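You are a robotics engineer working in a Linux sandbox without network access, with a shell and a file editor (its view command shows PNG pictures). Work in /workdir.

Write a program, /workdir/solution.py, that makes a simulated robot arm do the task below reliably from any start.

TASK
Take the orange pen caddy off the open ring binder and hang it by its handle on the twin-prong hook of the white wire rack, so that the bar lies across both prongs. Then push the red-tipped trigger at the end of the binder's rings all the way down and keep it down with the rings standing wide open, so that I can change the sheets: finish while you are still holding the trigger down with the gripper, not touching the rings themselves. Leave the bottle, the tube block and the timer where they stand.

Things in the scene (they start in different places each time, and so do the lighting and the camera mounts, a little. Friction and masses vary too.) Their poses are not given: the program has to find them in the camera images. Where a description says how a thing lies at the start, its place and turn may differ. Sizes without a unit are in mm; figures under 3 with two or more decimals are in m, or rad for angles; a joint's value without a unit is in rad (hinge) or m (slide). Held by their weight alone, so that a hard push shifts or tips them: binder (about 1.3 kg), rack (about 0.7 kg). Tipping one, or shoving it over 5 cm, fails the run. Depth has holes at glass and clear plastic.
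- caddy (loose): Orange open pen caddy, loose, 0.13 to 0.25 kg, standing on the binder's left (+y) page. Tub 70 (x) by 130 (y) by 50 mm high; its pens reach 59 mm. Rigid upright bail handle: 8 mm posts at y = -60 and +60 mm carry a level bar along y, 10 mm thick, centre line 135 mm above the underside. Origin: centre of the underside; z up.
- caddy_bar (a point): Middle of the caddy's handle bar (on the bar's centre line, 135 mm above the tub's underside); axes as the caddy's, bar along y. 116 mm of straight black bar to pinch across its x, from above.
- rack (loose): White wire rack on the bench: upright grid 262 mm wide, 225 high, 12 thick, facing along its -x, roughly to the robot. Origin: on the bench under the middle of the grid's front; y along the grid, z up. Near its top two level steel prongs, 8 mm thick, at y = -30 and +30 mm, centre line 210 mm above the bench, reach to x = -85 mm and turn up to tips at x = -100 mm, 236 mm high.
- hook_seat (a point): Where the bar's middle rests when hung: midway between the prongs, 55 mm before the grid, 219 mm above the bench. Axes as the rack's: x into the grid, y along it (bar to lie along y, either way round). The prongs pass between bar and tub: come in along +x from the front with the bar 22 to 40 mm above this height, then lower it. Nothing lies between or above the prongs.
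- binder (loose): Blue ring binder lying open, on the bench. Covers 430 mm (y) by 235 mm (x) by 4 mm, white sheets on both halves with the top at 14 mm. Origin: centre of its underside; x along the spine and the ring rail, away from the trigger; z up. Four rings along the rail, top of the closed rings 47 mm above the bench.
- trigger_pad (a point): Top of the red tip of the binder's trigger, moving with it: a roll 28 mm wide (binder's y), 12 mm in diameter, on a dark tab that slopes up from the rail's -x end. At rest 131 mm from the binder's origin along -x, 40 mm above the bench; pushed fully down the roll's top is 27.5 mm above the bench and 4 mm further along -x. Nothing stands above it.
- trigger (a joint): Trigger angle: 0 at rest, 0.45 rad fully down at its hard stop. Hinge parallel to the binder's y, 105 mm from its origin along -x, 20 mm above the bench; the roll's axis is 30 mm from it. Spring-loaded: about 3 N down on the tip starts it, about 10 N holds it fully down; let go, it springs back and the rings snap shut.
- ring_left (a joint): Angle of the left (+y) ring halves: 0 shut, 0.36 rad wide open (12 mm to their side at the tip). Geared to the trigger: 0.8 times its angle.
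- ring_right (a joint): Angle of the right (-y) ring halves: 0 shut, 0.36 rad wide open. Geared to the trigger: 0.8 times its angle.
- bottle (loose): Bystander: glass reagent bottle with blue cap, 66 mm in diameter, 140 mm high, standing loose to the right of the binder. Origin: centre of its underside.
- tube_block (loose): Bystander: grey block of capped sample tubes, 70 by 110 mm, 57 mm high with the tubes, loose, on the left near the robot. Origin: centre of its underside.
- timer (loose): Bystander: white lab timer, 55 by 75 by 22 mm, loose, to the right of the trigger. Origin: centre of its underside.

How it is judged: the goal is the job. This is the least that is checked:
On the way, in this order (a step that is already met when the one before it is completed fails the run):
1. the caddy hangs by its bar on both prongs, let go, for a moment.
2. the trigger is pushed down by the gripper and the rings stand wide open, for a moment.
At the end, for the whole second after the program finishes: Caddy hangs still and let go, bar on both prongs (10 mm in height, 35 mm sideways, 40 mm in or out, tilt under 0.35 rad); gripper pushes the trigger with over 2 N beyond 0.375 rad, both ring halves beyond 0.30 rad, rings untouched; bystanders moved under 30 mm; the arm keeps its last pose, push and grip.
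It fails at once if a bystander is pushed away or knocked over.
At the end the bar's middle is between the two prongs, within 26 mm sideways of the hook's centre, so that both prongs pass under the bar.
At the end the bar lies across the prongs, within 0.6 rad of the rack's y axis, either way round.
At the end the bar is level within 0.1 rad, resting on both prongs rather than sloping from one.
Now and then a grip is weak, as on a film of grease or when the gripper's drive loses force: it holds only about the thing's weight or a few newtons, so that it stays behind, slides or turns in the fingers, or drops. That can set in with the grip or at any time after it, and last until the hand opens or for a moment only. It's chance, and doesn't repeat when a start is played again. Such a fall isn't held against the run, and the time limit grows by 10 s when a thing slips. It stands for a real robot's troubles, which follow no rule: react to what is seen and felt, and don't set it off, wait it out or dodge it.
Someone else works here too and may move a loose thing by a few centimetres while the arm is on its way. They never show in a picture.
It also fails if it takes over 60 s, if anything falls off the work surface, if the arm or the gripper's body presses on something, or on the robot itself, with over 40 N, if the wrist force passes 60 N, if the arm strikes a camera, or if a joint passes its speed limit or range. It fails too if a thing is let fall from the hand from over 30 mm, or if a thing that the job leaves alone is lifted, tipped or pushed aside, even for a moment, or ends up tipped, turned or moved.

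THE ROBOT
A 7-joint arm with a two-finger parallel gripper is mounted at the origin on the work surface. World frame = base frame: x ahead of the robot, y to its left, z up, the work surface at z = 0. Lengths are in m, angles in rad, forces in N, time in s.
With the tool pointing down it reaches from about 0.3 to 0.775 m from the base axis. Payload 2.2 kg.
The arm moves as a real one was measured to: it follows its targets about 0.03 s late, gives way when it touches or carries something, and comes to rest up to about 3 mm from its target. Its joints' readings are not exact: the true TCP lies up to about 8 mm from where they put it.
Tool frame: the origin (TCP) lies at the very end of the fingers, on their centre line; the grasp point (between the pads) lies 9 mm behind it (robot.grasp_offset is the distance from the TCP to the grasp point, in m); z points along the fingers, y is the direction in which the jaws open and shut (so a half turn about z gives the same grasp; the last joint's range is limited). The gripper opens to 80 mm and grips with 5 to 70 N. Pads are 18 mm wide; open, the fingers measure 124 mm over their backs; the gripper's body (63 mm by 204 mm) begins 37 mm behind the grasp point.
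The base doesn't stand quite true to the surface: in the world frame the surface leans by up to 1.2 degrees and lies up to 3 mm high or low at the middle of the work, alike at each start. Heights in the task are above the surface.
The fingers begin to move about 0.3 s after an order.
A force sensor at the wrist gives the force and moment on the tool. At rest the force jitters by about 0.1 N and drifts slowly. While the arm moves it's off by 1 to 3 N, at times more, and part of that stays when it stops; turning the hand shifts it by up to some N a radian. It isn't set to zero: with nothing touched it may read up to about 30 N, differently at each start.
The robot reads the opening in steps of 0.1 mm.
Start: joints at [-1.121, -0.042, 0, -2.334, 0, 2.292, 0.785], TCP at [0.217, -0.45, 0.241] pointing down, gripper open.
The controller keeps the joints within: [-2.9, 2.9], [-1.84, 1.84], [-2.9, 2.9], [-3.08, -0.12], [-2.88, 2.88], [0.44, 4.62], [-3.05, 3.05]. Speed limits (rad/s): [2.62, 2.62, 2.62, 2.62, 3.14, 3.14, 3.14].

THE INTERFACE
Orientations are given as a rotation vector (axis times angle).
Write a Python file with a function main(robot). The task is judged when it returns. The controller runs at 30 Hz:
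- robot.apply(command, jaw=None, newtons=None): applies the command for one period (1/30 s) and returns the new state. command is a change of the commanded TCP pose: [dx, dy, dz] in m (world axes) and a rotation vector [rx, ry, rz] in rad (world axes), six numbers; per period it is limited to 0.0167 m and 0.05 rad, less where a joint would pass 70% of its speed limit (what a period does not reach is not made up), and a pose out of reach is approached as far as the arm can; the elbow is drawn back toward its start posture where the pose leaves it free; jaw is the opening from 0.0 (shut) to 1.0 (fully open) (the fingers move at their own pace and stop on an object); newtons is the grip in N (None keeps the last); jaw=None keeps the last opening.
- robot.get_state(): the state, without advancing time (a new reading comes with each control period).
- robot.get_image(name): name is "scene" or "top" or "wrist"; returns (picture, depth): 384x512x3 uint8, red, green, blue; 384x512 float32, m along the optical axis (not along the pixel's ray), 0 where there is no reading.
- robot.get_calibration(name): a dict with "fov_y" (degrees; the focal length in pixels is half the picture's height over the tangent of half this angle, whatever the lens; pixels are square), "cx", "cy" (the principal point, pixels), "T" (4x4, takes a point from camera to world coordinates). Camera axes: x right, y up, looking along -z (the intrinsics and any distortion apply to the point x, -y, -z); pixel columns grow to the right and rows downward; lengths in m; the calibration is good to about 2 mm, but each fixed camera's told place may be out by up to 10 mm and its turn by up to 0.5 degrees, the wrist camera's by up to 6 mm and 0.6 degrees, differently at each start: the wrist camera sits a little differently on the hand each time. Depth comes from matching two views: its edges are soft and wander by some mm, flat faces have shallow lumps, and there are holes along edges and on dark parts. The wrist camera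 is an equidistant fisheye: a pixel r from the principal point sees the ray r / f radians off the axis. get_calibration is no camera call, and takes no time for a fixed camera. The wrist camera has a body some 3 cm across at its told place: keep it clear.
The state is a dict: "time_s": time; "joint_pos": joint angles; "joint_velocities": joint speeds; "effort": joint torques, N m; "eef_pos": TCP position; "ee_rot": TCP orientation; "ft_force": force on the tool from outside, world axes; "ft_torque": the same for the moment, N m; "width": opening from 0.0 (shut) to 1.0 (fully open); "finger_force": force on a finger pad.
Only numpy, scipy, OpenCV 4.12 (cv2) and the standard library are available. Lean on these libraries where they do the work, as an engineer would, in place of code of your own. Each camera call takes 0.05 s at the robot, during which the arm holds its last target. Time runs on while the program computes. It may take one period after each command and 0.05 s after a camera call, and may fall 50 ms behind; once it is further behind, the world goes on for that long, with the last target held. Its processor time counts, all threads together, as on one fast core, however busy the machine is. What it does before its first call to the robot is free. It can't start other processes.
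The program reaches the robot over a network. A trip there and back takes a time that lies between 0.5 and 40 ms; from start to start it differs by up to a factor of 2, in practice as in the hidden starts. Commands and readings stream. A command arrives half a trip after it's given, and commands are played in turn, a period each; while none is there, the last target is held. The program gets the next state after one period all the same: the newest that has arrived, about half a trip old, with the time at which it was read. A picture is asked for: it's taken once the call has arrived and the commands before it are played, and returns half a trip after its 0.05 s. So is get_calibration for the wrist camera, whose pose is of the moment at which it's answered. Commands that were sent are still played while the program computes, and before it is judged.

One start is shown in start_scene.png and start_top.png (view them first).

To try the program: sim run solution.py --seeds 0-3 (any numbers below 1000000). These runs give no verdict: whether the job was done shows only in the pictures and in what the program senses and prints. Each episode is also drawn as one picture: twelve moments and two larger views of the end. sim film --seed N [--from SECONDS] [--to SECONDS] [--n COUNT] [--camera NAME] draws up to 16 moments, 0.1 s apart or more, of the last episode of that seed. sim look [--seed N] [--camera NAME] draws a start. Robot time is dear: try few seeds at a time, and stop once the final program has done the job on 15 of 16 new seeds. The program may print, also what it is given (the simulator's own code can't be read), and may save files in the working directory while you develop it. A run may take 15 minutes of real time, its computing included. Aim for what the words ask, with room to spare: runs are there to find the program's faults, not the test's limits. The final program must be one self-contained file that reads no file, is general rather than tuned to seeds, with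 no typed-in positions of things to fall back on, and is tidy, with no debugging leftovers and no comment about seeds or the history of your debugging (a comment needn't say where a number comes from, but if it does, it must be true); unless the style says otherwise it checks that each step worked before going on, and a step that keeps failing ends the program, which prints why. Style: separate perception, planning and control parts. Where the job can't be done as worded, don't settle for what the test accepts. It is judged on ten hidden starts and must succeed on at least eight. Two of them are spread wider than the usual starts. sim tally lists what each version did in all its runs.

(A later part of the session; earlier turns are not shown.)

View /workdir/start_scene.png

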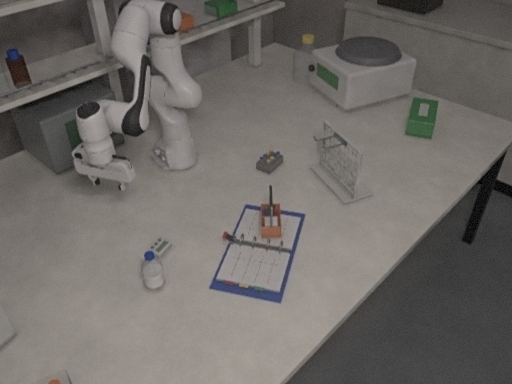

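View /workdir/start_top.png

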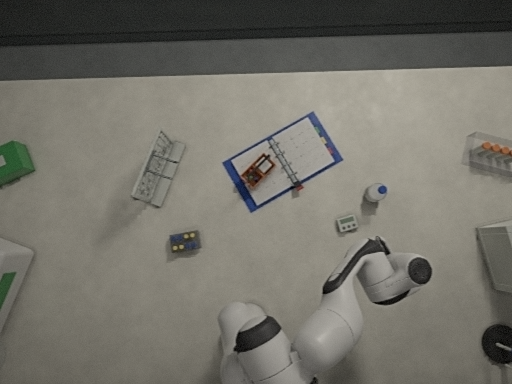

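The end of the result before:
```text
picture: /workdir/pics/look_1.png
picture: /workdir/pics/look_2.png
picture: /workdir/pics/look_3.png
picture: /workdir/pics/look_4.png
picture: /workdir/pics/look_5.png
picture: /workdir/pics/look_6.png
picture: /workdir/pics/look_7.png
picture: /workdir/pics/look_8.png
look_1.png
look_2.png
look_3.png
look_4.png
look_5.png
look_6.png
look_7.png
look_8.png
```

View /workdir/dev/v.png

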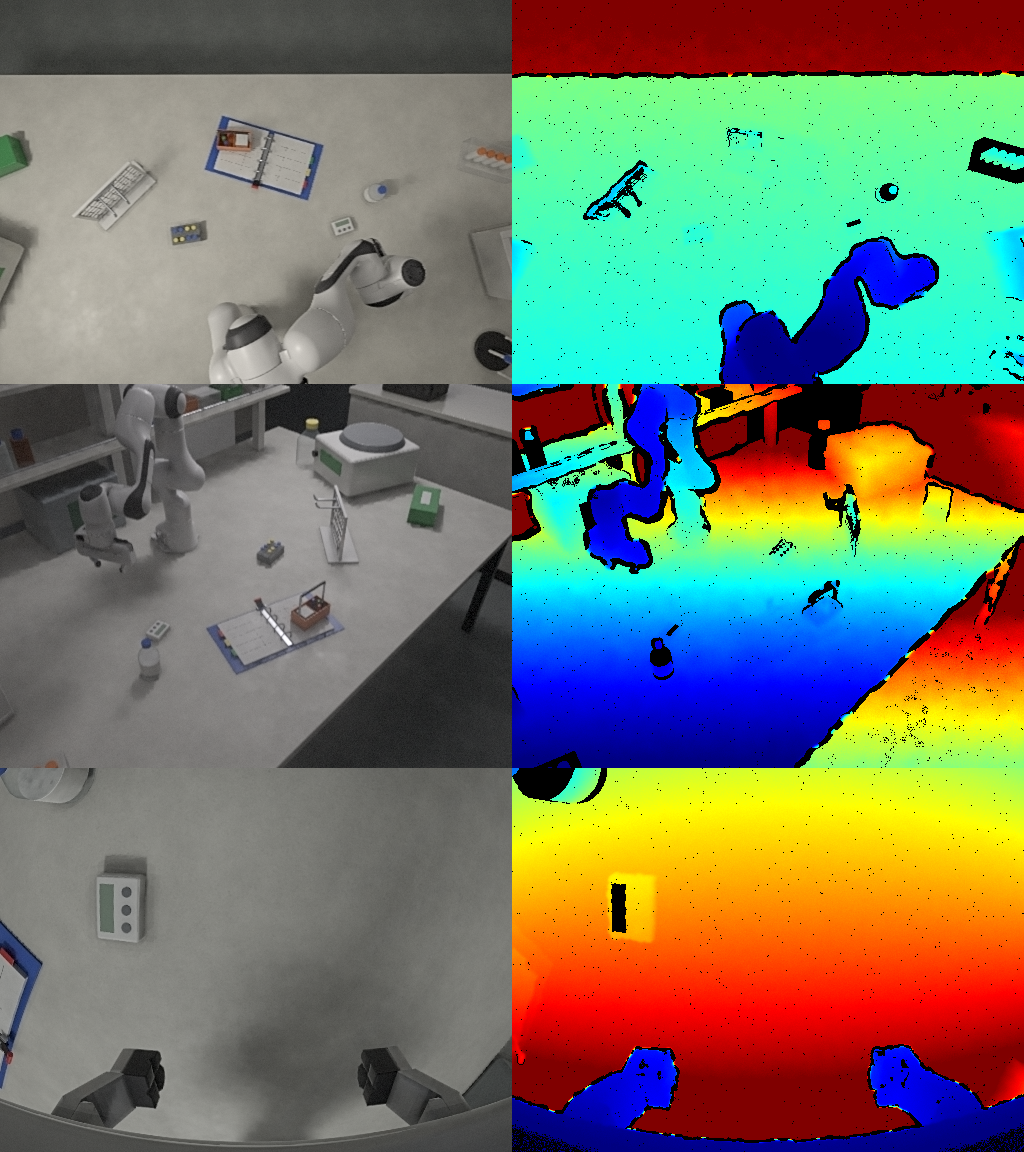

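```bash
cd /workdir; for s in 9 10 11 12 13 14 15 16; do sim look --seed $s --camera top >/dev/null; done; python3 -c "
import cv2,numpy as np
ims=[cv2.imread(f'pics/look_{i}.png') for i in range(1,17)]
print(ims[0].shape)
ims=[cv2.resize(i,(512,384))[50:300,30:450] for i in ims]
cv2.imwrite('dev/v.png',np.vstack([np.hstack(ims[i*4:i*4+4]) for i in range(4)]))
"
```

View /workdir/dev/v.png

```text
(384, 512, 3)
```

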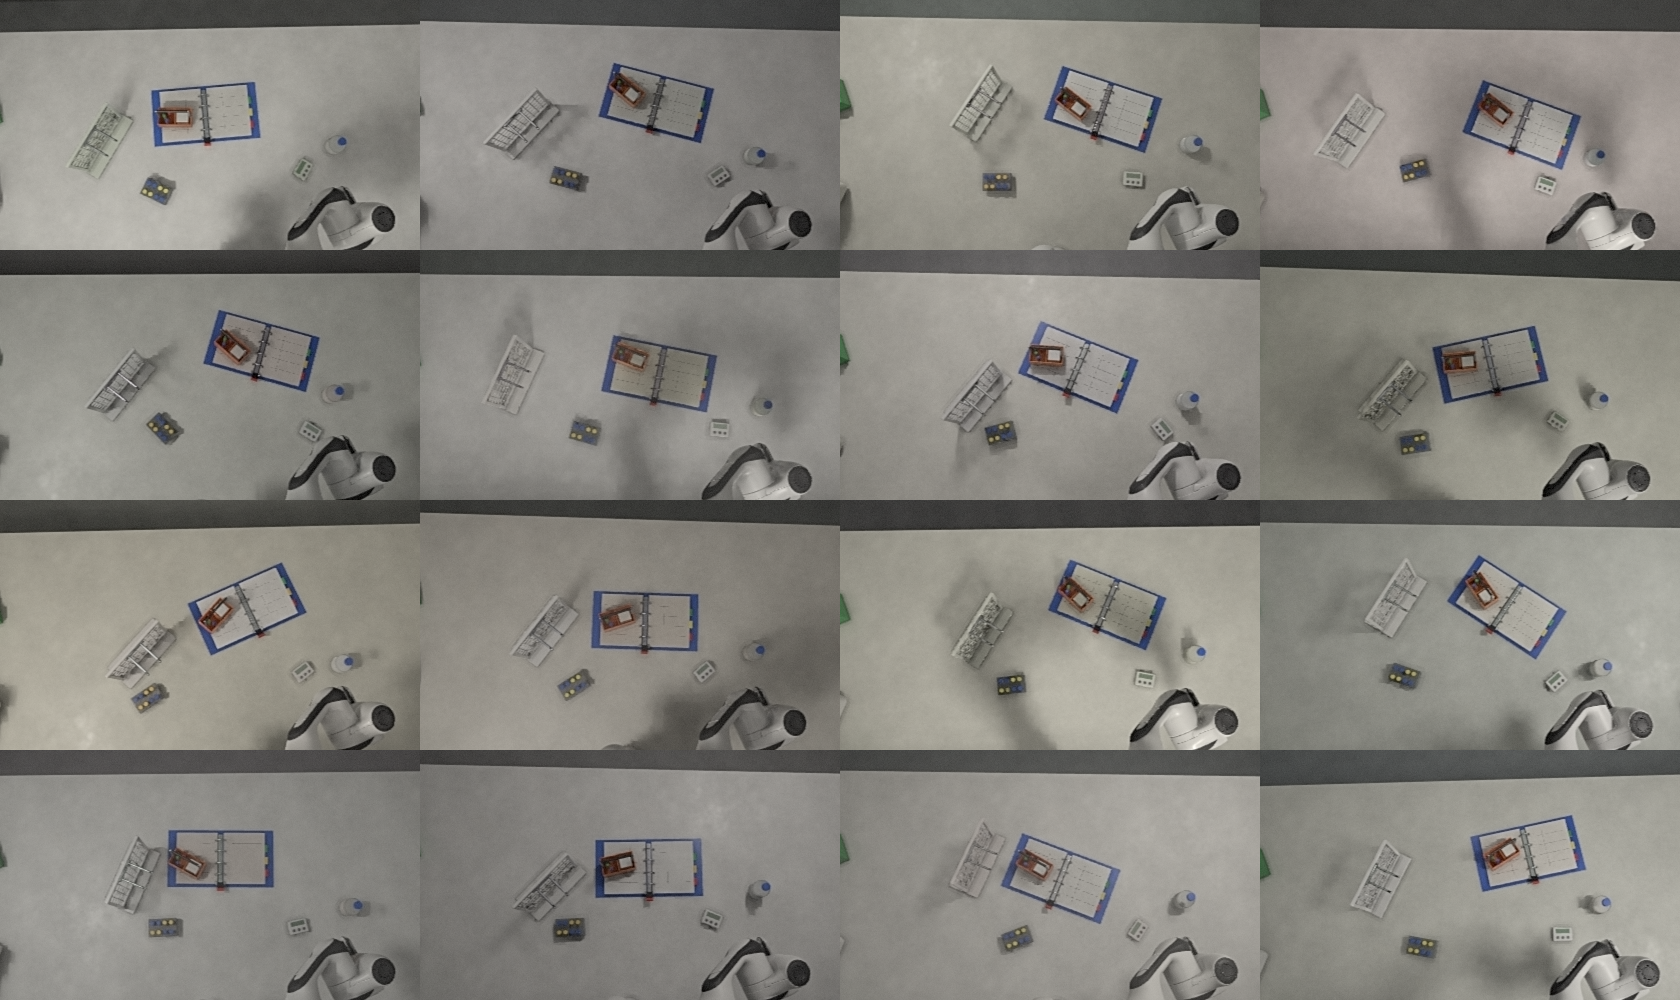

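```bash
cd /workdir; cat > dev/a.py <<'E'
import pickle,cv2,numpy as np
from scipy.spatial.transform import Rotation as R
d=pickle.load(open('dev/cap0.pkl','rb'))
def cloud(n):
    (im,z),c=d[n]
    f=192/np.tan(np.radians(c['fov_y'])/2)
    u,v=np.meshgrid(np.arange(512),np.arange(384))
    x=(u-c['cx'])/f;y=(v-c['cy'])/f
    if n=='wrist':
        r=np.hypot(x,y)+1e-9;k=np.tan(r)/r;x=x*k;y=y*k
    P=np.stack([x*z,-y*z,-z],-1)@c['T'][:3,:3].T+c['T'][:3,3]
    return im,z,P
rows=[]
for n in ('top','scene','wrist'):
    im,z,P=cloud(n)
    m=(z>0)&(abs(P[...,2])<.04)&(P[...,0]>0)&(P[...,0]<.85)&(abs(P[...,1])<.7)
    Q=P[m]
    for i in range(5):
        A=np.c_[Q[:,:2],np.ones(len(Q))];co=np.linalg.lstsq(A,Q[:,2],rcond=None)[0];r=Q[:,2]-A@co;Q=Q[abs(r)<2.5*r.std()]
    print(n,co,r.std())
    h=P[...,2]-P[...,0]*co[0]-P[...,1]*co[1]-co[2]
    c=cv2.applyColorMap(np.uint8(np.clip((h+.02)/(.27),0,1)*255),cv2.COLORMAP_JET);c[z==0]=0
    if n=='top': rows.append(np.hstack([cv2.resize(a[100:260,60:340],None,fx=3,fy=3,interpolation=0) for a in (im[...,::-1],c)]))
    if n=='scene': rows.append(np.hstack([cv2.resize(a[90:300,150:430],None,fx=3,fy=3,interpolation=0) for a in (im[...,::-1],c)]))
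cv2.imwrite('dev/v.png',np.vstack(rows))
s=d['state'];Rt=R.from_rotvec(s['ee_rot']).as_matrix();T=d['wrist'][1]['T']
print(Rt.T@(T[:3,3]-s['eef_pos']),Rt.T@T[:3,:3])
E
python3 dev/a.py
```

View /workdir/dev/v.png

```text
top [ 0.0068935  -0.01077656 -0.0023289 ] 0.004665415873198598
scene [ 0.00453849 -0.00575667  0.01869994] 0.004742825150239877
wrist [ 0.01831804 -0.01966944  0.00192002] 0.0007400128479792227
[ 0.07523684  0.0019278  -0.09265501] [[-5.18828989e-04  9.37478706e-01  3.48042248e-01]
 [ 9.99999829e-01  5.80170521e-04 -7.20274869e-05]
 [-2.69448087e-04  3.48042151e-01 -9.37478847e-01]]
```

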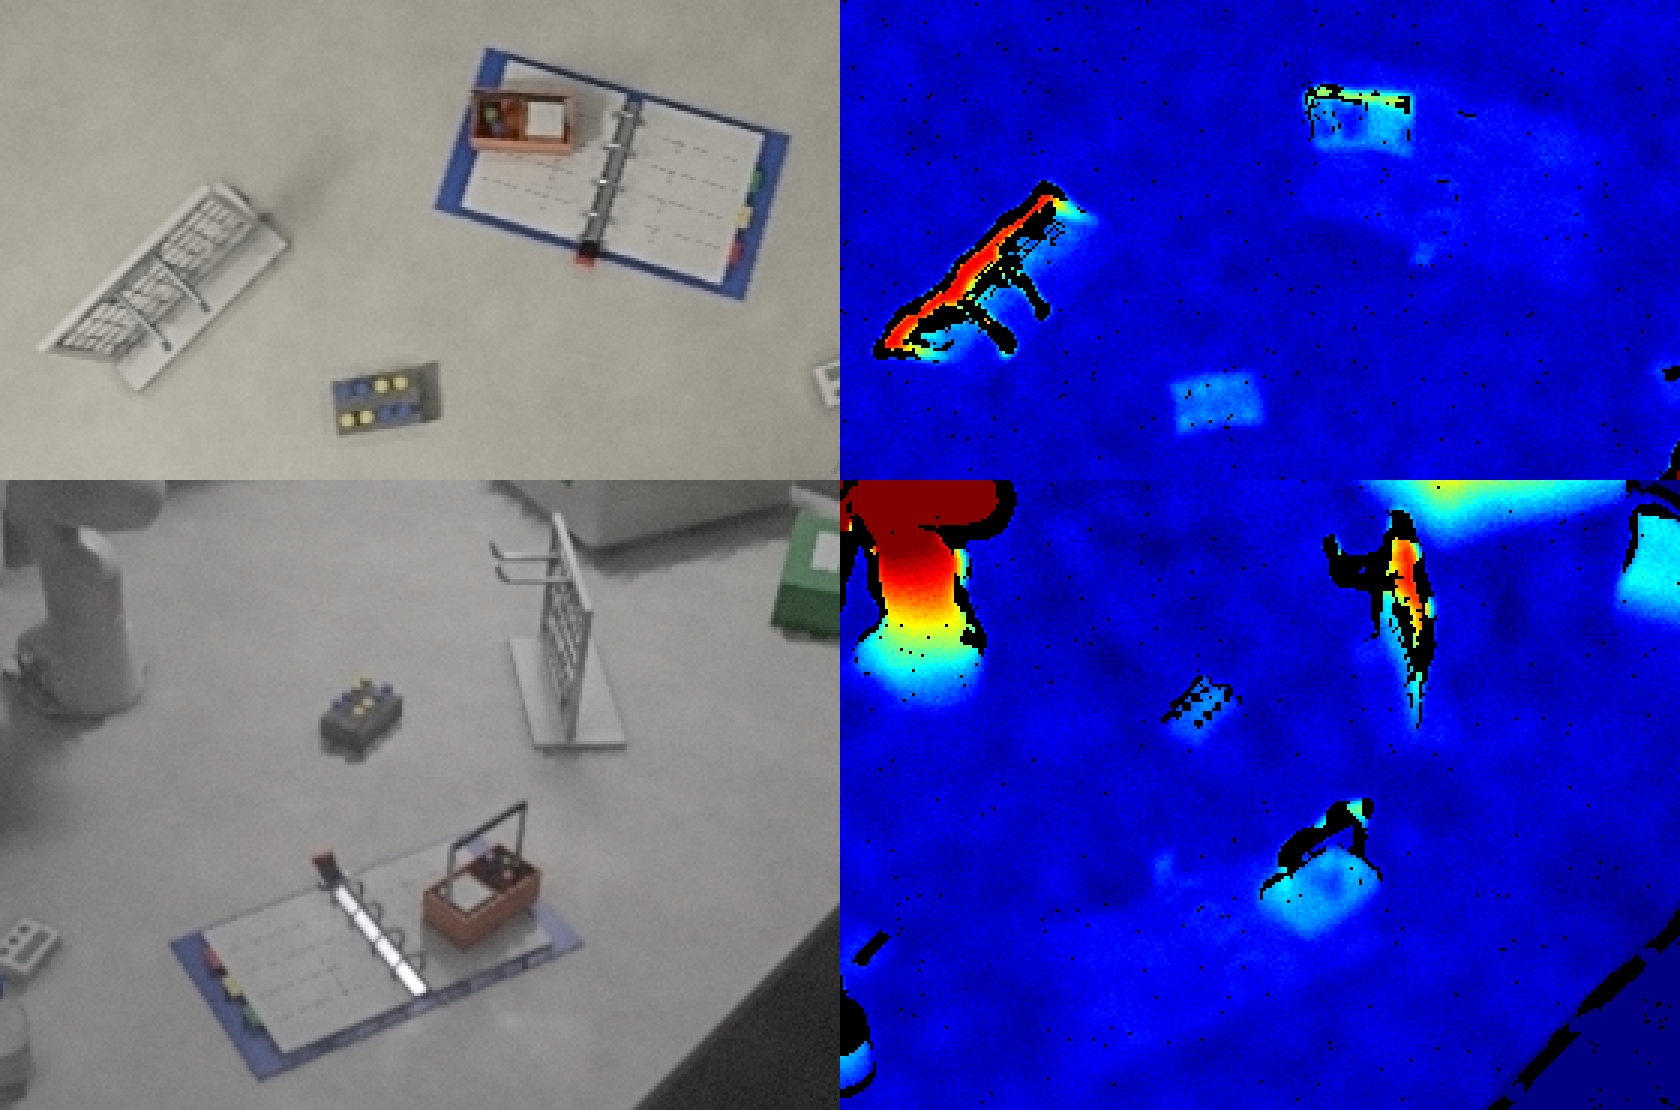

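```bash
cd /workdir; cat > dev/base.py <<'E'
import cv2
import numpy as np
from scipy.spatial.transform import Rotation

cv2.setNumThreads(1)
DT = 1 / 30

class View:
    def __init__(self, rgb, depth, cal, fisheye):
        self.rgb, self.depth, self.fisheye = rgb, depth, fisheye
        self.f = 0.5 * rgb.shape[0] / np.tan(np.radians(cal["fov_y"]) / 2)
        self.c = np.array([cal["cx"], cal["cy"]])
        self.R = cal["T"][:3, :3] * [1, -1, -1]
        self.origin = cal["T"][:3, 3].copy()
        v, u = np.indices(depth.shape)
        self.rays = self.ray(np.stack([u, v], -1))
        self.points = self.origin + self.rays * depth[..., None]
        self.valid = depth > 0
        self.hsv = cv2.cvtColor(cv2.GaussianBlur(rgb,(3,3),0.7), cv2.COLOR_RGB2HSV)
    def ray(self, px):
        xy = (px - self.c) / self.f
        if self.fisheye:
            r = np.linalg.norm(xy, axis=-1, keepdims=True) + 1e-9
            xy = xy * np.tan(r) / r
        return np.concatenate([xy, np.ones_like(xy[..., :1])], -1) @ self.R.T
    def project(self,p):
        q=(p-self.origin)@self.R
        if self.fisheye:
            r=np.linalg.norm(q[...,:2],axis=-1,keepdims=True)+1e-9
            xy=q[...,:2]/r*np.arctan2(r,q[...,2:])
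        else: xy=q[...,:2]/q[...,2:]
        return xy*self.f+self.c
    def fit_bench(self):
        P=self.points[::4,::4][self.valid[::4,::4]]
        P=P[(abs(P[:,2])<.05)&(np.hypot(P[:,0],P[:,1])<.9)&(P[:,0]>0)]
        for i in range(5):
            A=np.c_[P[:,:2],np.ones(len(P))];co=np.linalg.lstsq(A,P[:,2],rcond=None)[0];r=P[:,2]-A@co;P=P[abs(r)<2.2*r.std()]
        self.plane=co
        self.height=self.points[...,2]-self.points[...,:2]@co[:2]-co[2]
    def on_level(self,mask,h):
        d=self.rays[mask];n=np.r_[-self.plane[:2],1]
        t=(self.plane[2]+h-n@self.origin)/(d@n)
        return self.origin+d*t[:,None]

def blobs(mask,close=3,min_px=10):
    m=cv2.morphologyEx(mask.astype(np.uint8),cv2.MORPH_CLOSE,np.ones((close,close),np.uint8))
    n,l,st,_=cv2.connectedComponentsWithStats(m)
    return [(l==i)&mask for i in np.argsort(-st[:,4]) if i and st[i,4]>=min_px]
def rect(P):
    c,(a,b),ang=cv2.minAreaRect((P[:,:2]*1000).astype(np.float32))
    ang=np.radians(ang)
    if a>b: a,b,ang=b,a,ang+np.pi/2
    c=np.array(c)/1000
    if np.cos(ang)*c[0]+np.sin(ang)*c[1]<0: ang+=np.pi
    return c,(ang+np.pi)%(2*np.pi)-np.pi,a/1000,b/1000
def coarse(v):
    v.fit_bench()
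    H,S,V=[v.hsv[...,i].astype(int) for i in range(3)]
    allp=v.on_level(np.ones_like(v.valid),0).reshape(384,512,3)
    zone=(np.hypot(allp[...,0],allp[...,1])<1.0)&(allp[...,0]>.05)
    b=blobs((H>100)&(H<125)&(S>90)&zone,7)[0]
    B=rect(v.on_level(b,.004))
    o=[rect(v.on_level(m,.05)) for m in blobs(((H<16)|(H>176))&(S>110)&zone,7,100)]
    C=min(o,key=lambda r:np.linalg.norm(r[0]-B[0]))
    K=[rect(v.points[m]) for m in blobs(v.valid&(v.height>.19)&(v.height<.26)&zone&(v.points[...,0]>.05),7,60)]
    K=min(K,key=lambda r:abs(r[3]-.262)+abs(r[2]-.02))
    return B,C,K
def down(yaw):
    return Rotation.from_euler('z',yaw)*Rotation.from_euler('x',np.pi)
class Arm:
    def __init__(s,robot):
        s.r=robot;s.s=robot.get_state();s.p=s.s['eef_pos'].copy();s.R=Rotation.from_rotvec(s.s['ee_rot']);s.log=[]
    def step(s,p,R,**k):
        s.s=s.r.apply(np.r_[p-s.p,(R*s.R.inv()).as_rotvec()],**k);s.p=p.copy();s.R=R;s.log.append((s.p,s.R.as_rotvec(),s.s))
    def move(s,p,R,v=.35,w=1.1):
        p=np.array(p,float);p0=s.p;R0=s.R;rv=(R*R0.inv()).as_rotvec()
        T=max(np.linalg.norm(p-p0)/v*1.57,np.linalg.norm(rv)/w*1.57,.4);n=int(T*30)+1
        for i in range(1,n+1):
            a=.5-.5*np.cos(np.pi*i/n);s.step(p0+a*(p-p0),Rotation.from_rotvec(rv*a)*R0)
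    def wait(s,t,**k):
        for i in range(int(t*30)): s.step(s.p,s.R,**k)
E
cat > dev/t.py <<'E'
import sys;sys.path.insert(0,'dev')
from base import *
import pickle
d=pickle.load(open('dev/cap0.pkl','rb'))
print(coarse(View(*d['top'][0],d['top'][1],False)))
E
python3 dev/t.py
cat dev/base.py - > dev/cap2.py <<'E'
import pickle,os
def main(robot):
    A=Arm(robot);D={}
    def snap(k,n='wrist'):
        A.wait(.3);D[k]=(robot.get_image(n),robot.get_calibration(n),robot.get_state());print(k,A.s['time_s'],A.s['eef_pos']-A.p,A.s['ft_force'])
    snap('top','top');snap('scene','scene');snap('w0')
    B,C,K=coarse(View(*D['top'][0],D['top'][1],False));print(B,C,K)
    e=lambda a:np.array([np.cos(a),np.sin(a)])
    A.move([*(B[0]-.133*e(B[1])),.30],down(B[1]));snap('trig30')
    A.move([*C[0],.28],down(C[1]+np.pi/2));snap('cad28')
    A.move([*C[0],.20],down(C[1]+np.pi/2));snap('cad20')
    A.move([*C[0],.175],down(C[1]+np.pi/2));snap('cad17')
    A.move([*C[0],.33],down(C[1]+np.pi/2))
    A.wait(.1,jaw=.125)
    A.move([*(K[0]-.15*e(K[1])),.33],down(K[1]+np.pi/2));snap('rack33')
    A.move([*(K[0]-.15*e(K[1])),.26],down(K[1]+np.pi/2));snap('rack26')
    A.move([*(K[0]-.06*e(K[1])),.28],down(K[1]+np.pi/2));snap('rack28')
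    A.move([*(K[0]-.15*e(K[1])),.33],down(K[1]+np.pi/2))
    A.wait(.1,jaw=0)
    A.move([*(B[0]-.133*e(B[1])),.25],down(B[1]))
    A.move([*(B[0]-.133*e(B[1])),.12],down(B[1]));snap('trig12')
    A.move([*(B[0]-.133*e(B[1])),.07],down(B[1]));snap('trig7')
    D['log']=A.log
    i=0
    while os.path.exists(f'/workdir/dev/w{i}.pkl'): i+=1
    pickle.dump(D,open(f'/workdir/dev/w{i}.pkl','wb'))
E
```

```text
((array([ 0.5911792 , -0.28490002]), np.float64(-1.9149547702530736), 0.03505367660522461, 0.22681015014648437), (array([0.71033246, 0.04699226]), np.float64(0.0022501981716906982), 0.06089735412597656, 0.06657400512695312), (array([0.48948434, 0.46938705]), np.float64(0.7502613480813243), 0.030070451736450194, 0.24798927307128907))
```

```bash
cd /workdir; cat > dev/t2.py <<'E'
import cv2,numpy as np,pickle
ims=[cv2.imread(f'pics/look_{i}.png') for i in range(1,16)]+[pickle.load(open('dev/cap0.pkl','rb'))['top'][0][0][...,::-1].copy()]
out=[]
for im in ims:
    h=cv2.cvtColor(im,cv2.COLOR_BGR2HSV).astype(int);H,S,V=h[...,0],h[...,1],h[...,2]
    o=im//2
    o[(H>100)&(H<125)&(S>60)&(V>30)]=(255,100,0)
    o[((H<16)|(H>176))&(S>90)&(V>30)]=(0,140,255)
    out.append(cv2.resize(o[90:230,160:370],None,fx=2,fy=2,interpolation=0))
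cv2.imwrite('dev/v.png',np.vstack([np.hstack(out[i*4:i*4+4]) for i in range(4)]))
E
python3 dev/t2.py
```

View /workdir/dev/v.png

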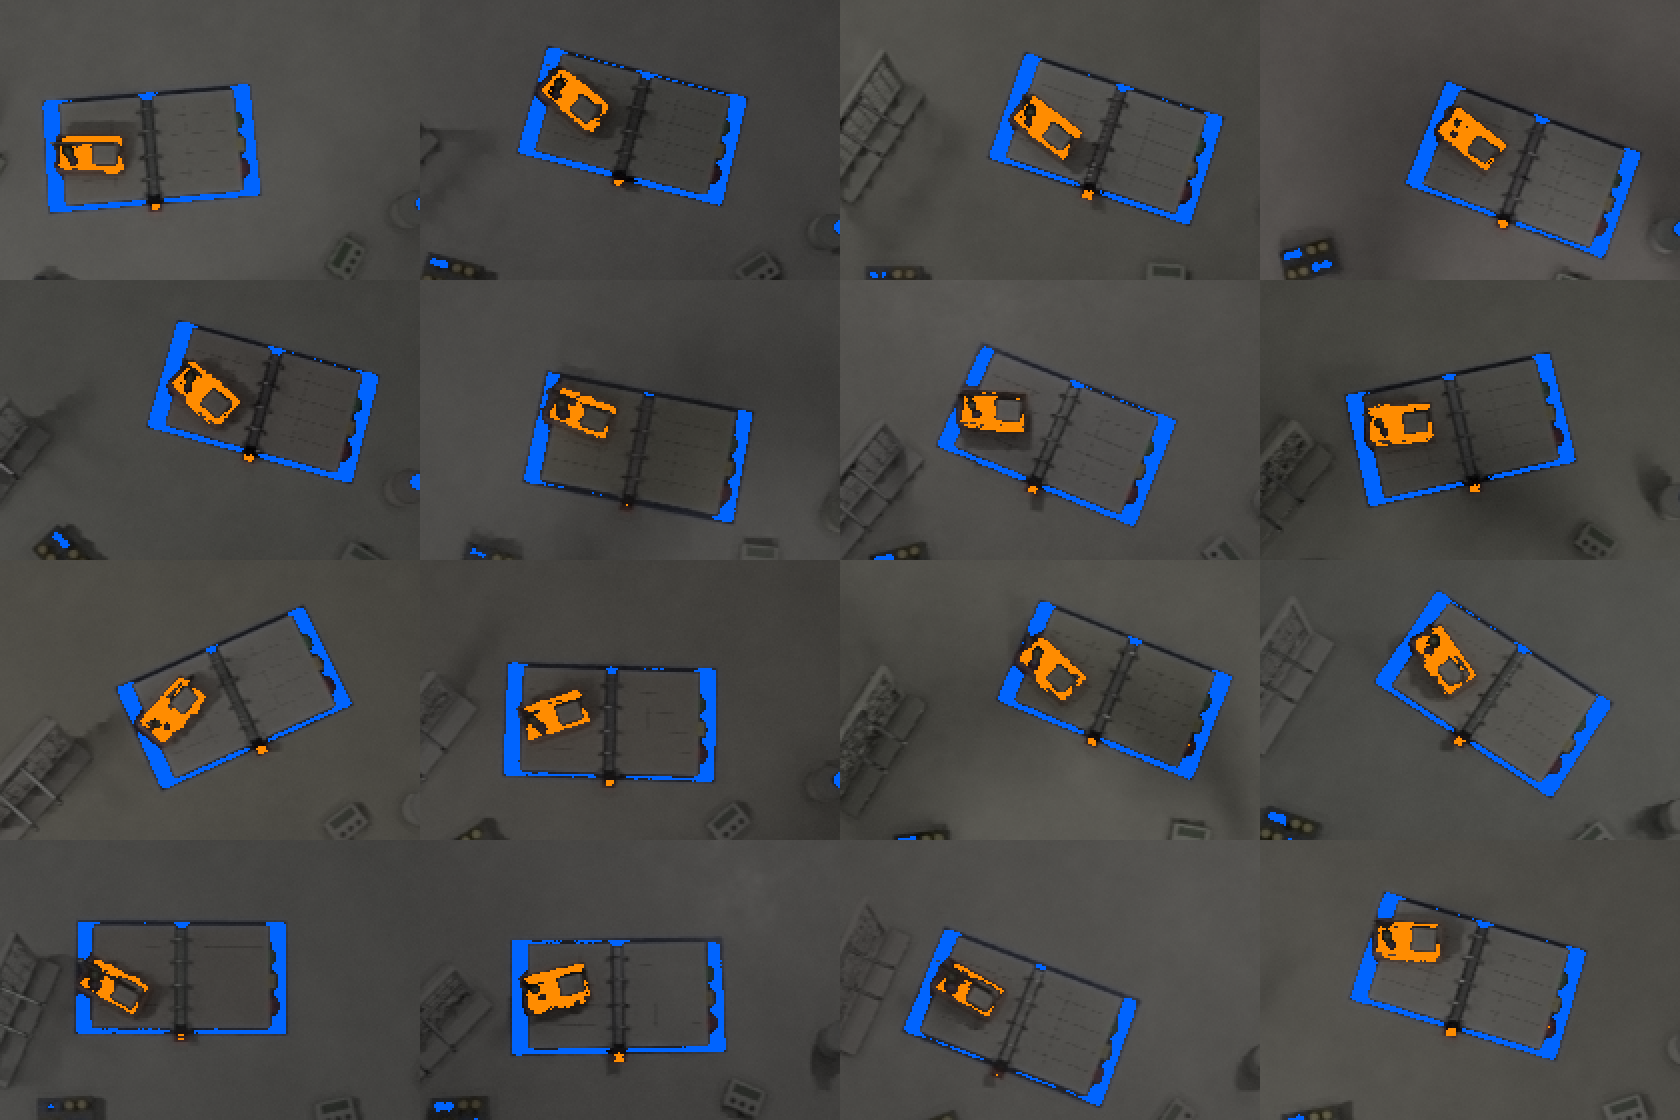

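```bash
cd /workdir; python3 - <<'E'
s=open('dev/base.py').read()
s2=s.replace("""    b=blobs((H>100)&(H<125)&(S>90)&zone,7)[0]
    B=rect(v.on_level(b,.004))""","""    b=[v.on_level(m,.004) for m in blobs((H>100)&(H<125)&(S>60)&zone&(v.height<.03),3,40)]
    B=rect(np.vstack([p for p in b if rect(p)[3]>.13]))""").replace("(S>110)&zone,7","(S>75)&zone,7")
open('dev/base.py','w').write(s2)
c=open('dev/cap2.py').read().replace(s,s2);open('dev/cap2.py','w').write(c)
E
python3 dev/t.py && sim run dev/cap2.py --seeds 0-0
```

```text
((array([ 0.64979822, -0.09729445]), np.float64(-0.30481543151638135), 0.23294326782226563, 0.4283904113769531), (array([0.70633081, 0.02135627]), np.float64(-0.009422397094756008), 0.07679323577880859, 0.12553453063964845), (array([0.48948434, 0.46938705]), np.float64(0.7502613480813243), 0.030070451736450194, 0.24798927307128907))
seed 0: ran (20.66 s, 0.06 s of it while the program computed)
  peaks (forces smoothed over 0.04 s; joint_speed as a share of its limit): {'wrist_N': 4.41, 'joint_speed': 0.59}
  printed:
    top 0.3 [-3.88160575e-07 -2.21519592e-06  4.08743664e-07] [ 2.4931454   4.85118634 -8.08794701]
    scene 0.65 [ 7.49982328e-07 -1.21475583e-06 -1.33622854e-06] [ 2.48742137  4.86934649 -8.00948955]
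    w0 1.0083 [ 1.00468528e-06 -1.02353258e-06 -5.00475319e-07] [ 2.54857707  4.84051237 -8.12071929]
    (array([ 0.64976196, -0.09727817]), np.float64(-0.3048307446926497), 0.2328927001953125, 0.4283527526855469) (array([0.70629077, 0.02132694]), np.float64(-0.009480720322628144), 0.07677619171142579, 0.12547702026367188) (array([0.49134082, 0.4717627 ]), np.float64(0.8225403390144019), 0.028818939208984377, 0.2536121826171875)
    trig30 3.6917 [ 1.38870215e-05 -4.75493137e-04  1.22232474e-04] [ 1.79847407  4.83010259 -8.17786299]
    cad28 6.7083 [ 0.0006545  -0.00123658 -0.00079275] [ 1.96165886  3.81396216 -7.93971757]
    cad20 7.5 [-0.00019253 -0.00104138  0.00211973] [ 1.79883264  3.921042   -7.76586996]
    cad17 8.2917 [ 0.00066475 -0.00118583  0.00015   ] [ 2.09010786  3.7081019  -8.28089787]
    rack33 11.55 [ 0.00099029 -0.00077558  0.0001194 ] [ 2.4040348   3.74073553 -8.14397675]
    rack26 12.3333 [ 0.00025173 -0.00114028  0.00136079] [ 2.42641572  4.08285832 -7.72418485]
    rack28 13.125 [ 0.00012356 -0.00143994  0.0014933 ] [ 2.42494338  3.79207816 -7.504959  ]
    trig12 18.5167 [ 0.00013408 -0.0006786   0.00088304] [ 1.7518783   4.70752499 -8.02566039]
    trig7 19.3083 [ 0.00027347 -0.00075455  0.00107964] [ 1.50488157  4.7704473  -8.24624342]
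seed 0 drawn, picture: /workdir/pics/film_2_0.png
1 run
```

```bash
cd /workdir; cat > dev/show.py <<'E'
import sys;sys.path.insert(0,'dev')
from base import *
import pickle
D=pickle.load(open(sys.argv[1],'rb'))
ks=sys.argv[2:]
a=[];b=[]
for k in ks:
    v=View(*D[k][0],D[k][1],True)
    c=cv2.applyColorMap(np.uint8(np.clip((v.points[...,2]+.02)/(.29),0,1)*255),cv2.COLORMAP_JET);c[~v.valid]=0
    a.append(v.rgb[...,::-1]);b.append(c)
cv2.imwrite('dev/v.png',np.vstack([np.hstack(a),np.hstack(b)]))
E
python3 dev/show.py dev/w0.pkl cad28 cad20 cad17; mv dev/v.png dev/v1.png;python3 dev/show.py dev/w0.pkl rack33 rack26 rack28; mv dev/v.png dev/v2.png;python3 dev/show.py dev/w0.pkl trig30 trig12 trig7
```

View /workdir/dev/v1.png

View /workdir/dev/v2.png

View /workdir/dev/v.png

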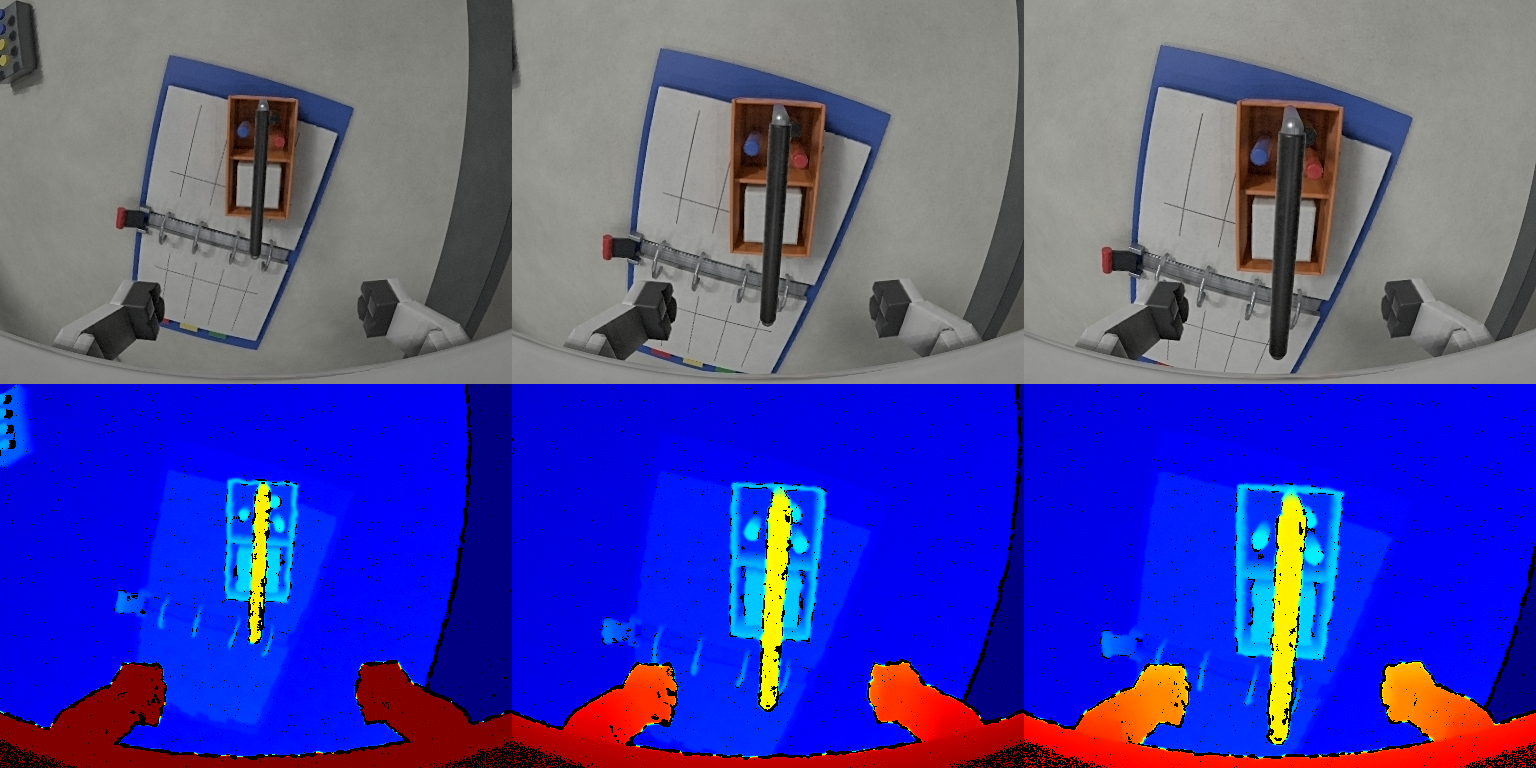

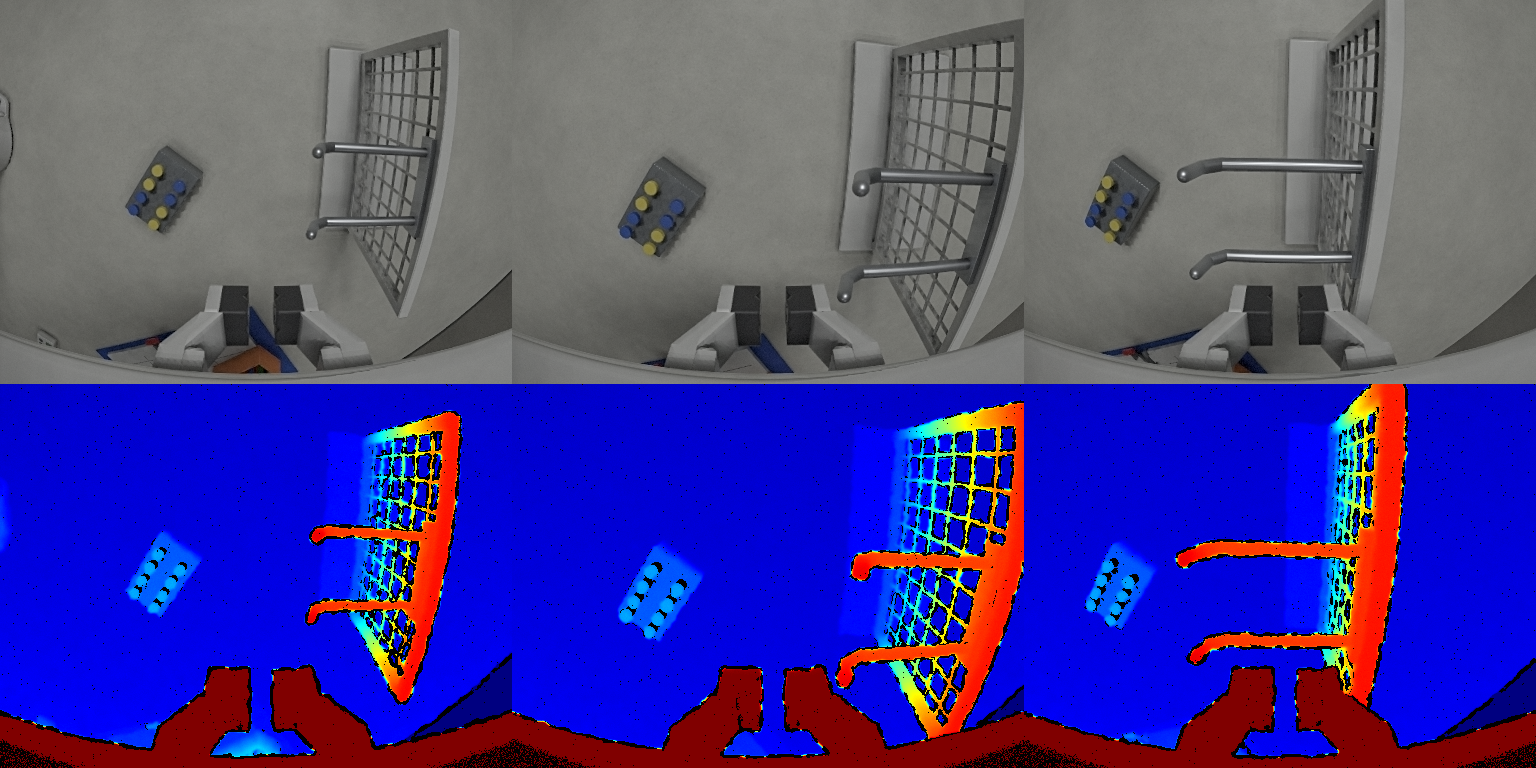

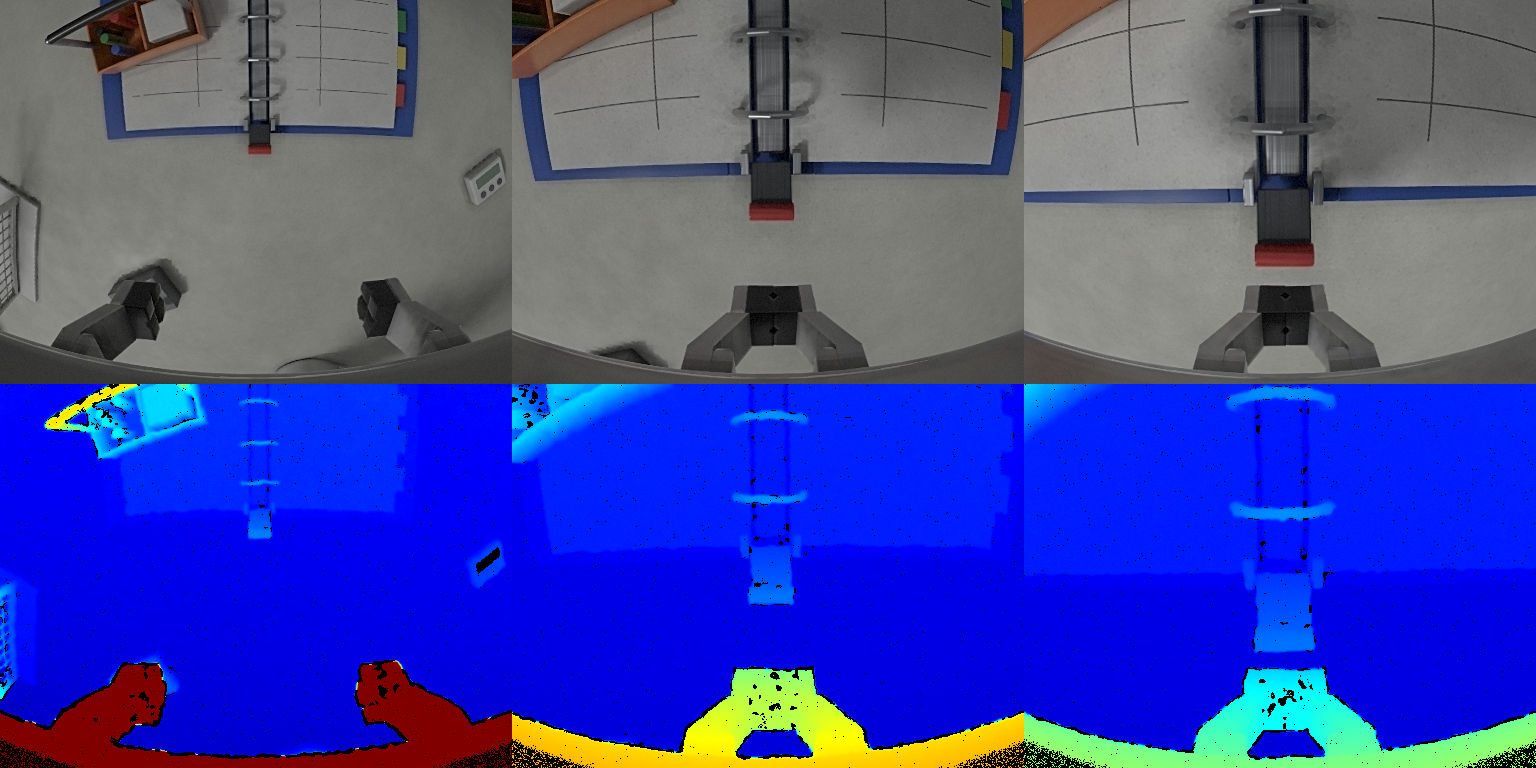

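```bash
cd /workdir; cat > dev/b.py <<'E'
import sys;sys.path.insert(0,'dev')
from base import *
import pickle
np.set_printoptions(precision=4,suppress=True)
D=pickle.load(open(sys.argv[1],'rb'))
def plot(P,ax,rng,sc=8000,col=None):
    im=np.full((int((rng[3]-rng[2])*sc),int((rng[1]-rng[0])*sc),3),255,np.uint8)
    for g in np.arange(-.2,.2,.01):
        c=(0,0,255) if abs(g)<1e-6 else (210,210,210)
        cv2.line(im,(int((g-rng[0])*sc),0),(int((g-rng[0])*sc),9999),c);cv2.line(im,(0,int((g-rng[2])*sc)),(9999,int((g-rng[2])*sc)),c)
    u=((P[:,ax[0]]-rng[0])*sc).astype(int);w=((P[:,ax[1]]-rng[2])*sc).astype(int);m=(u>=0)&(u<im.shape[1])&(w>=0)&(w<im.shape[0]);im[w[m],u[m]]=0
    return im
rows=[]
for k in D:
    if k in('top','scene','log'):continue
    v=View(*D[k][0],D[k][1],True);v.fit_bench();s=D[k][2];Rt=Rotation.from_rotvec(s['ee_rot']).as_matrix()
    Q=(v.points-s['eef_pos'])@Rt
    print(k,'plane',v.plane,'under tcp',v.plane@np.r_[s['eef_pos'][:2],1],'cam',Rt.T@(v.origin-s['eef_pos']),s['width'])
    if k.startswith('cad'):
        m=v.valid&(v.height>.14)&(v.height<.16)&(abs(Q[...,1])<.03);P=v.points[m];print('  bar',rect(P),np.percentile(v.height[m],[50,90]),np.median(P[:,2]))
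    if k.startswith('trig'):
        m=v.valid&((v.hsv[...,0]<6)|(v.hsv[...,0]>172))&(v.hsv[...,1]>120)&(abs(Q[...,1])<.04);P=v.points[m];print('  roll',rect(P),np.percentile(v.height[m],[50,90]),np.median(P,0))
    if k in('w0','rack33','trig12'):
        P=Q[v.valid&(Q[...,2]<.02)]
        rows.append(np.hstack([plot(P,(1,2),(-.07,.07,-.05,.01),6000),plot(P,(0,2),(-.03,.04,-.05,.01),6000)]))
cv2.imwrite('dev/v.png',np.vstack(rows))
L=D['log'];print(np.array([np.r_[l[2]['time_s'],l[0]-l[2]['eef_pos'],l[2]['ft_force']] for l in L[::12]]))
E
python3 dev/b.py dev/w0.pkl
```

View /workdir/dev/v.png

```text
w0 plane [ 0.0182 -0.0196  0.002 ] under tcp 0.014754603540450611 cam [ 0.0752  0.0019 -0.0927] 1.0
trig30 plane [ 0.0344 -0.0124 -0.0022] under tcp 0.016478743444846254 cam [ 0.0752  0.0019 -0.0927] 1.0
  roll (array([ 0.5235, -0.06  ]), np.float64(-0.31856360116975324), 0.008975120544433593, 0.024839542388916017) [0.0352 0.0367] [ 0.5236 -0.0593  0.0516]
cad28 plane [ 0.0181 -0.0228  0.0049] under tcp 0.017184738633222285 cam [ 0.0752  0.0019 -0.0927] 1.0
  bar (array([0.7087, 0.0195]), np.float64(-0.07042383291772936), 0.010023407936096192, 0.12704930877685547) [0.1492 0.1503] 0.16616606285873275
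cad20 plane [ 0.0154 -0.0308  0.0046] under tcp 0.014859093471901135 cam [ 0.0752  0.0019 -0.0927] 1.0
  bar (array([0.7074, 0.0032]), np.float64(-0.09772882410014816), 0.012904119491577149, 0.15875178527832032) [0.1486 0.1498] 0.16311604072231142
cad17 plane [ 0.015  -0.0327  0.007 ] under tcp 0.016907913026116116 cam [ 0.0752  0.0019 -0.0927] 1.0
  bar (array([0.7143, 0.0072]), np.float64(-0.23052868343749466), 0.043599830627441404, 0.14794422912597657) [0.1485 0.1498] 0.16491425189551923
rack33 plane [ 0.015  -0.0137  0.0058] under tcp 0.006728139016741652 cam [ 0.0752  0.0019 -0.0927] 0.12546583850931678
rack26 plane [ 0.0135 -0.0141  0.0049] under tcp 0.005092521600149503 cam [ 0.0752  0.0019 -0.0927] 0.12546583850931678
rack28 plane [ 0.0141 -0.0131  0.0049] under tcp 0.005732150240350548 cam [ 0.0752  0.0019 -0.0927] 0.12546583850931678
trig12 plane [ 0.0776 -0.0232 -0.0252] under tcp 0.016661607432227447 cam [ 0.0753  0.0019 -0.0927] 0.006211180124223602
  roll (array([ 0.5186, -0.0592]), np.float64(-0.19372153348567167), 0.017853275299072265, 0.02659550094604492) [0.0318 0.0336] [ 0.5228 -0.0603  0.0485]
trig7 plane [ 0.0985 -0.0285 -0.0374] under tcp 0.015740874524021488 cam [ 0.0752  0.0019 -0.0927] 0.006211180124223602
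  roll (array([ 0.5217, -0.0602]), np.float64(-0.4294661510761397), 0.012337547302246094, 0.02751224708557129) [0.0325 0.034 ] [ 0.5229 -0.0606  0.0483]
[[  0.0333   0.       0.      -0.       2.6686   4.8479  -8.07  ]
 [  0.4833   0.       0.       0.       2.5559   4.7326  -8.1639]
 [  0.9417   0.       0.       0.       2.4919   4.6711  -8.0428]
 [  1.4583   0.0019   0.0058   0.0015   2.2031   4.025   -8.9655]
 [  1.8583   0.0034   0.0077   0.0014   3.4198   3.0718  -8.6205]
 [  2.2583   0.0046   0.0071   0.0018   2.8899   5.4703  -6.8249]
 [  2.6583   0.0051   0.0048   0.001    2.485    4.9117  -8.3582]
 [  3.0583   0.0028   0.0023   0.0007   2.6114   5.2573  -6.8613]
 [  3.4583  -0.0002  -0.0001   0.0001   1.633    5.0044  -8.1102]
 [  3.9083   0.0015   0.0009  -0.0001   1.9314   4.6489  -8.4798]
 [  4.3083   0.0026   0.0008   0.0001   1.7225   4.6884  -8.5232]
 [  4.7083   0.0036   0.0009   0.0002   1.0372   3.3532  -7.5682]
 [  5.1083   0.0039   0.0014   0.0003   0.2501   3.9911  -9.3605]
 [  5.5083   0.0034   0.0015   0.0004   1.1296   2.8062  -7.3664]
 [  5.9083   0.0022   0.001    0.0004   2.3863   3.1343  -7.6899]
 [  6.3083   0.0003   0.0011   0.0003   1.4813   3.4063  -8.2182]
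 [  6.7083  -0.0007   0.0012   0.0008   1.9617   3.814   -7.9397]
 [  7.1667  -0.0002   0.0011   0.0063   2.0118   5.0836 -10.3333]
 [  7.625   -0.0002   0.0013  -0.0001   2.0428   3.899   -8.5566]
 [  8.025   -0.0004   0.0014   0.0032   1.9586   3.6438  -9.4263]
 [  8.4833  -0.0013   0.0013   0.0096   1.6603   3.3829 -10.2959]
 [  8.8833   0.0004   0.0012   0.0028   1.6171   3.7088  -7.4171]
 [  9.2833  -0.0027   0.0032   0.0016   2.7129   2.8722  -8.4165]
 [  9.6833  -0.0072   0.0052  -0.0006   3.4894   2.6498  -7.3861]
 [ 10.0833  -0.0079   0.0057  -0.0009   2.9791   4.1011  -8.078 ]
 [ 10.4833  -0.006    0.0049  -0.0005   3.4455   2.9892  -7.6195]
 [ 10.8833  -0.0032   0.003   -0.0002   2.2205   3.303   -7.5437]
 [ 11.2833  -0.0002  -0.0002  -0.       1.8631   3.9074  -8.1313]
 [ 11.7333  -0.0002   0.0015  -0.0102   3.7085   2.4452  -4.5072]
 [ 12.1333  -0.0019   0.0005   0.0038   3.1449   3.5139  -8.9029]
 [ 12.5917   0.0107   0.012    0.001    0.0932   2.4708  -8.112 ]
 [ 12.9917  -0.0014   0.0007   0.0003   2.0868   2.414   -8.0656]
 [ 13.45    -0.0122  -0.0098   0.0071   3.5746   6.1954  -7.0063]
 [ 13.85    -0.0013   0.0002   0.0034   2.7145   4.5337  -9.2418]
 [ 14.25    -0.0009  -0.0012   0.0002   2.7039   3.6524  -8.4492]
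 [ 14.65    -0.0006  -0.0021  -0.0005   1.7055   3.3391  -7.5593]
 [ 15.05    -0.0001  -0.0029  -0.0007   1.0862   3.1151  -7.0363]
 [ 15.45     0.0003  -0.003   -0.0007   2.6419   5.0046  -6.9585]
 [ 15.85     0.0018  -0.0024  -0.0019   2.2431   4.4802  -8.3124]
 [ 16.25     0.0024  -0.0022  -0.0009   2.2974   3.3332  -8.0576]
 [ 16.65     0.0021  -0.0012  -0.0007   1.8662   4.3681  -7.7334]
 [ 17.05     0.0017  -0.0004  -0.0005   2.4986   3.97    -7.4272]
 [ 17.45     0.0012   0.001   -0.0003   1.7068   4.4792  -8.5943]
 [ 17.85     0.0017   0.0007  -0.015    2.8841   5.8094  -5.5393]
 [ 18.25     0.0002   0.0011   0.0053   1.3712   4.4199 -10.4092]
 [ 18.7083   0.0006   0.0005  -0.0079   2.3134   5.1756  -5.5661]
 [ 19.1083  -0.0007   0.0011   0.0031   1.8416   4.3558  -8.1394]]
```

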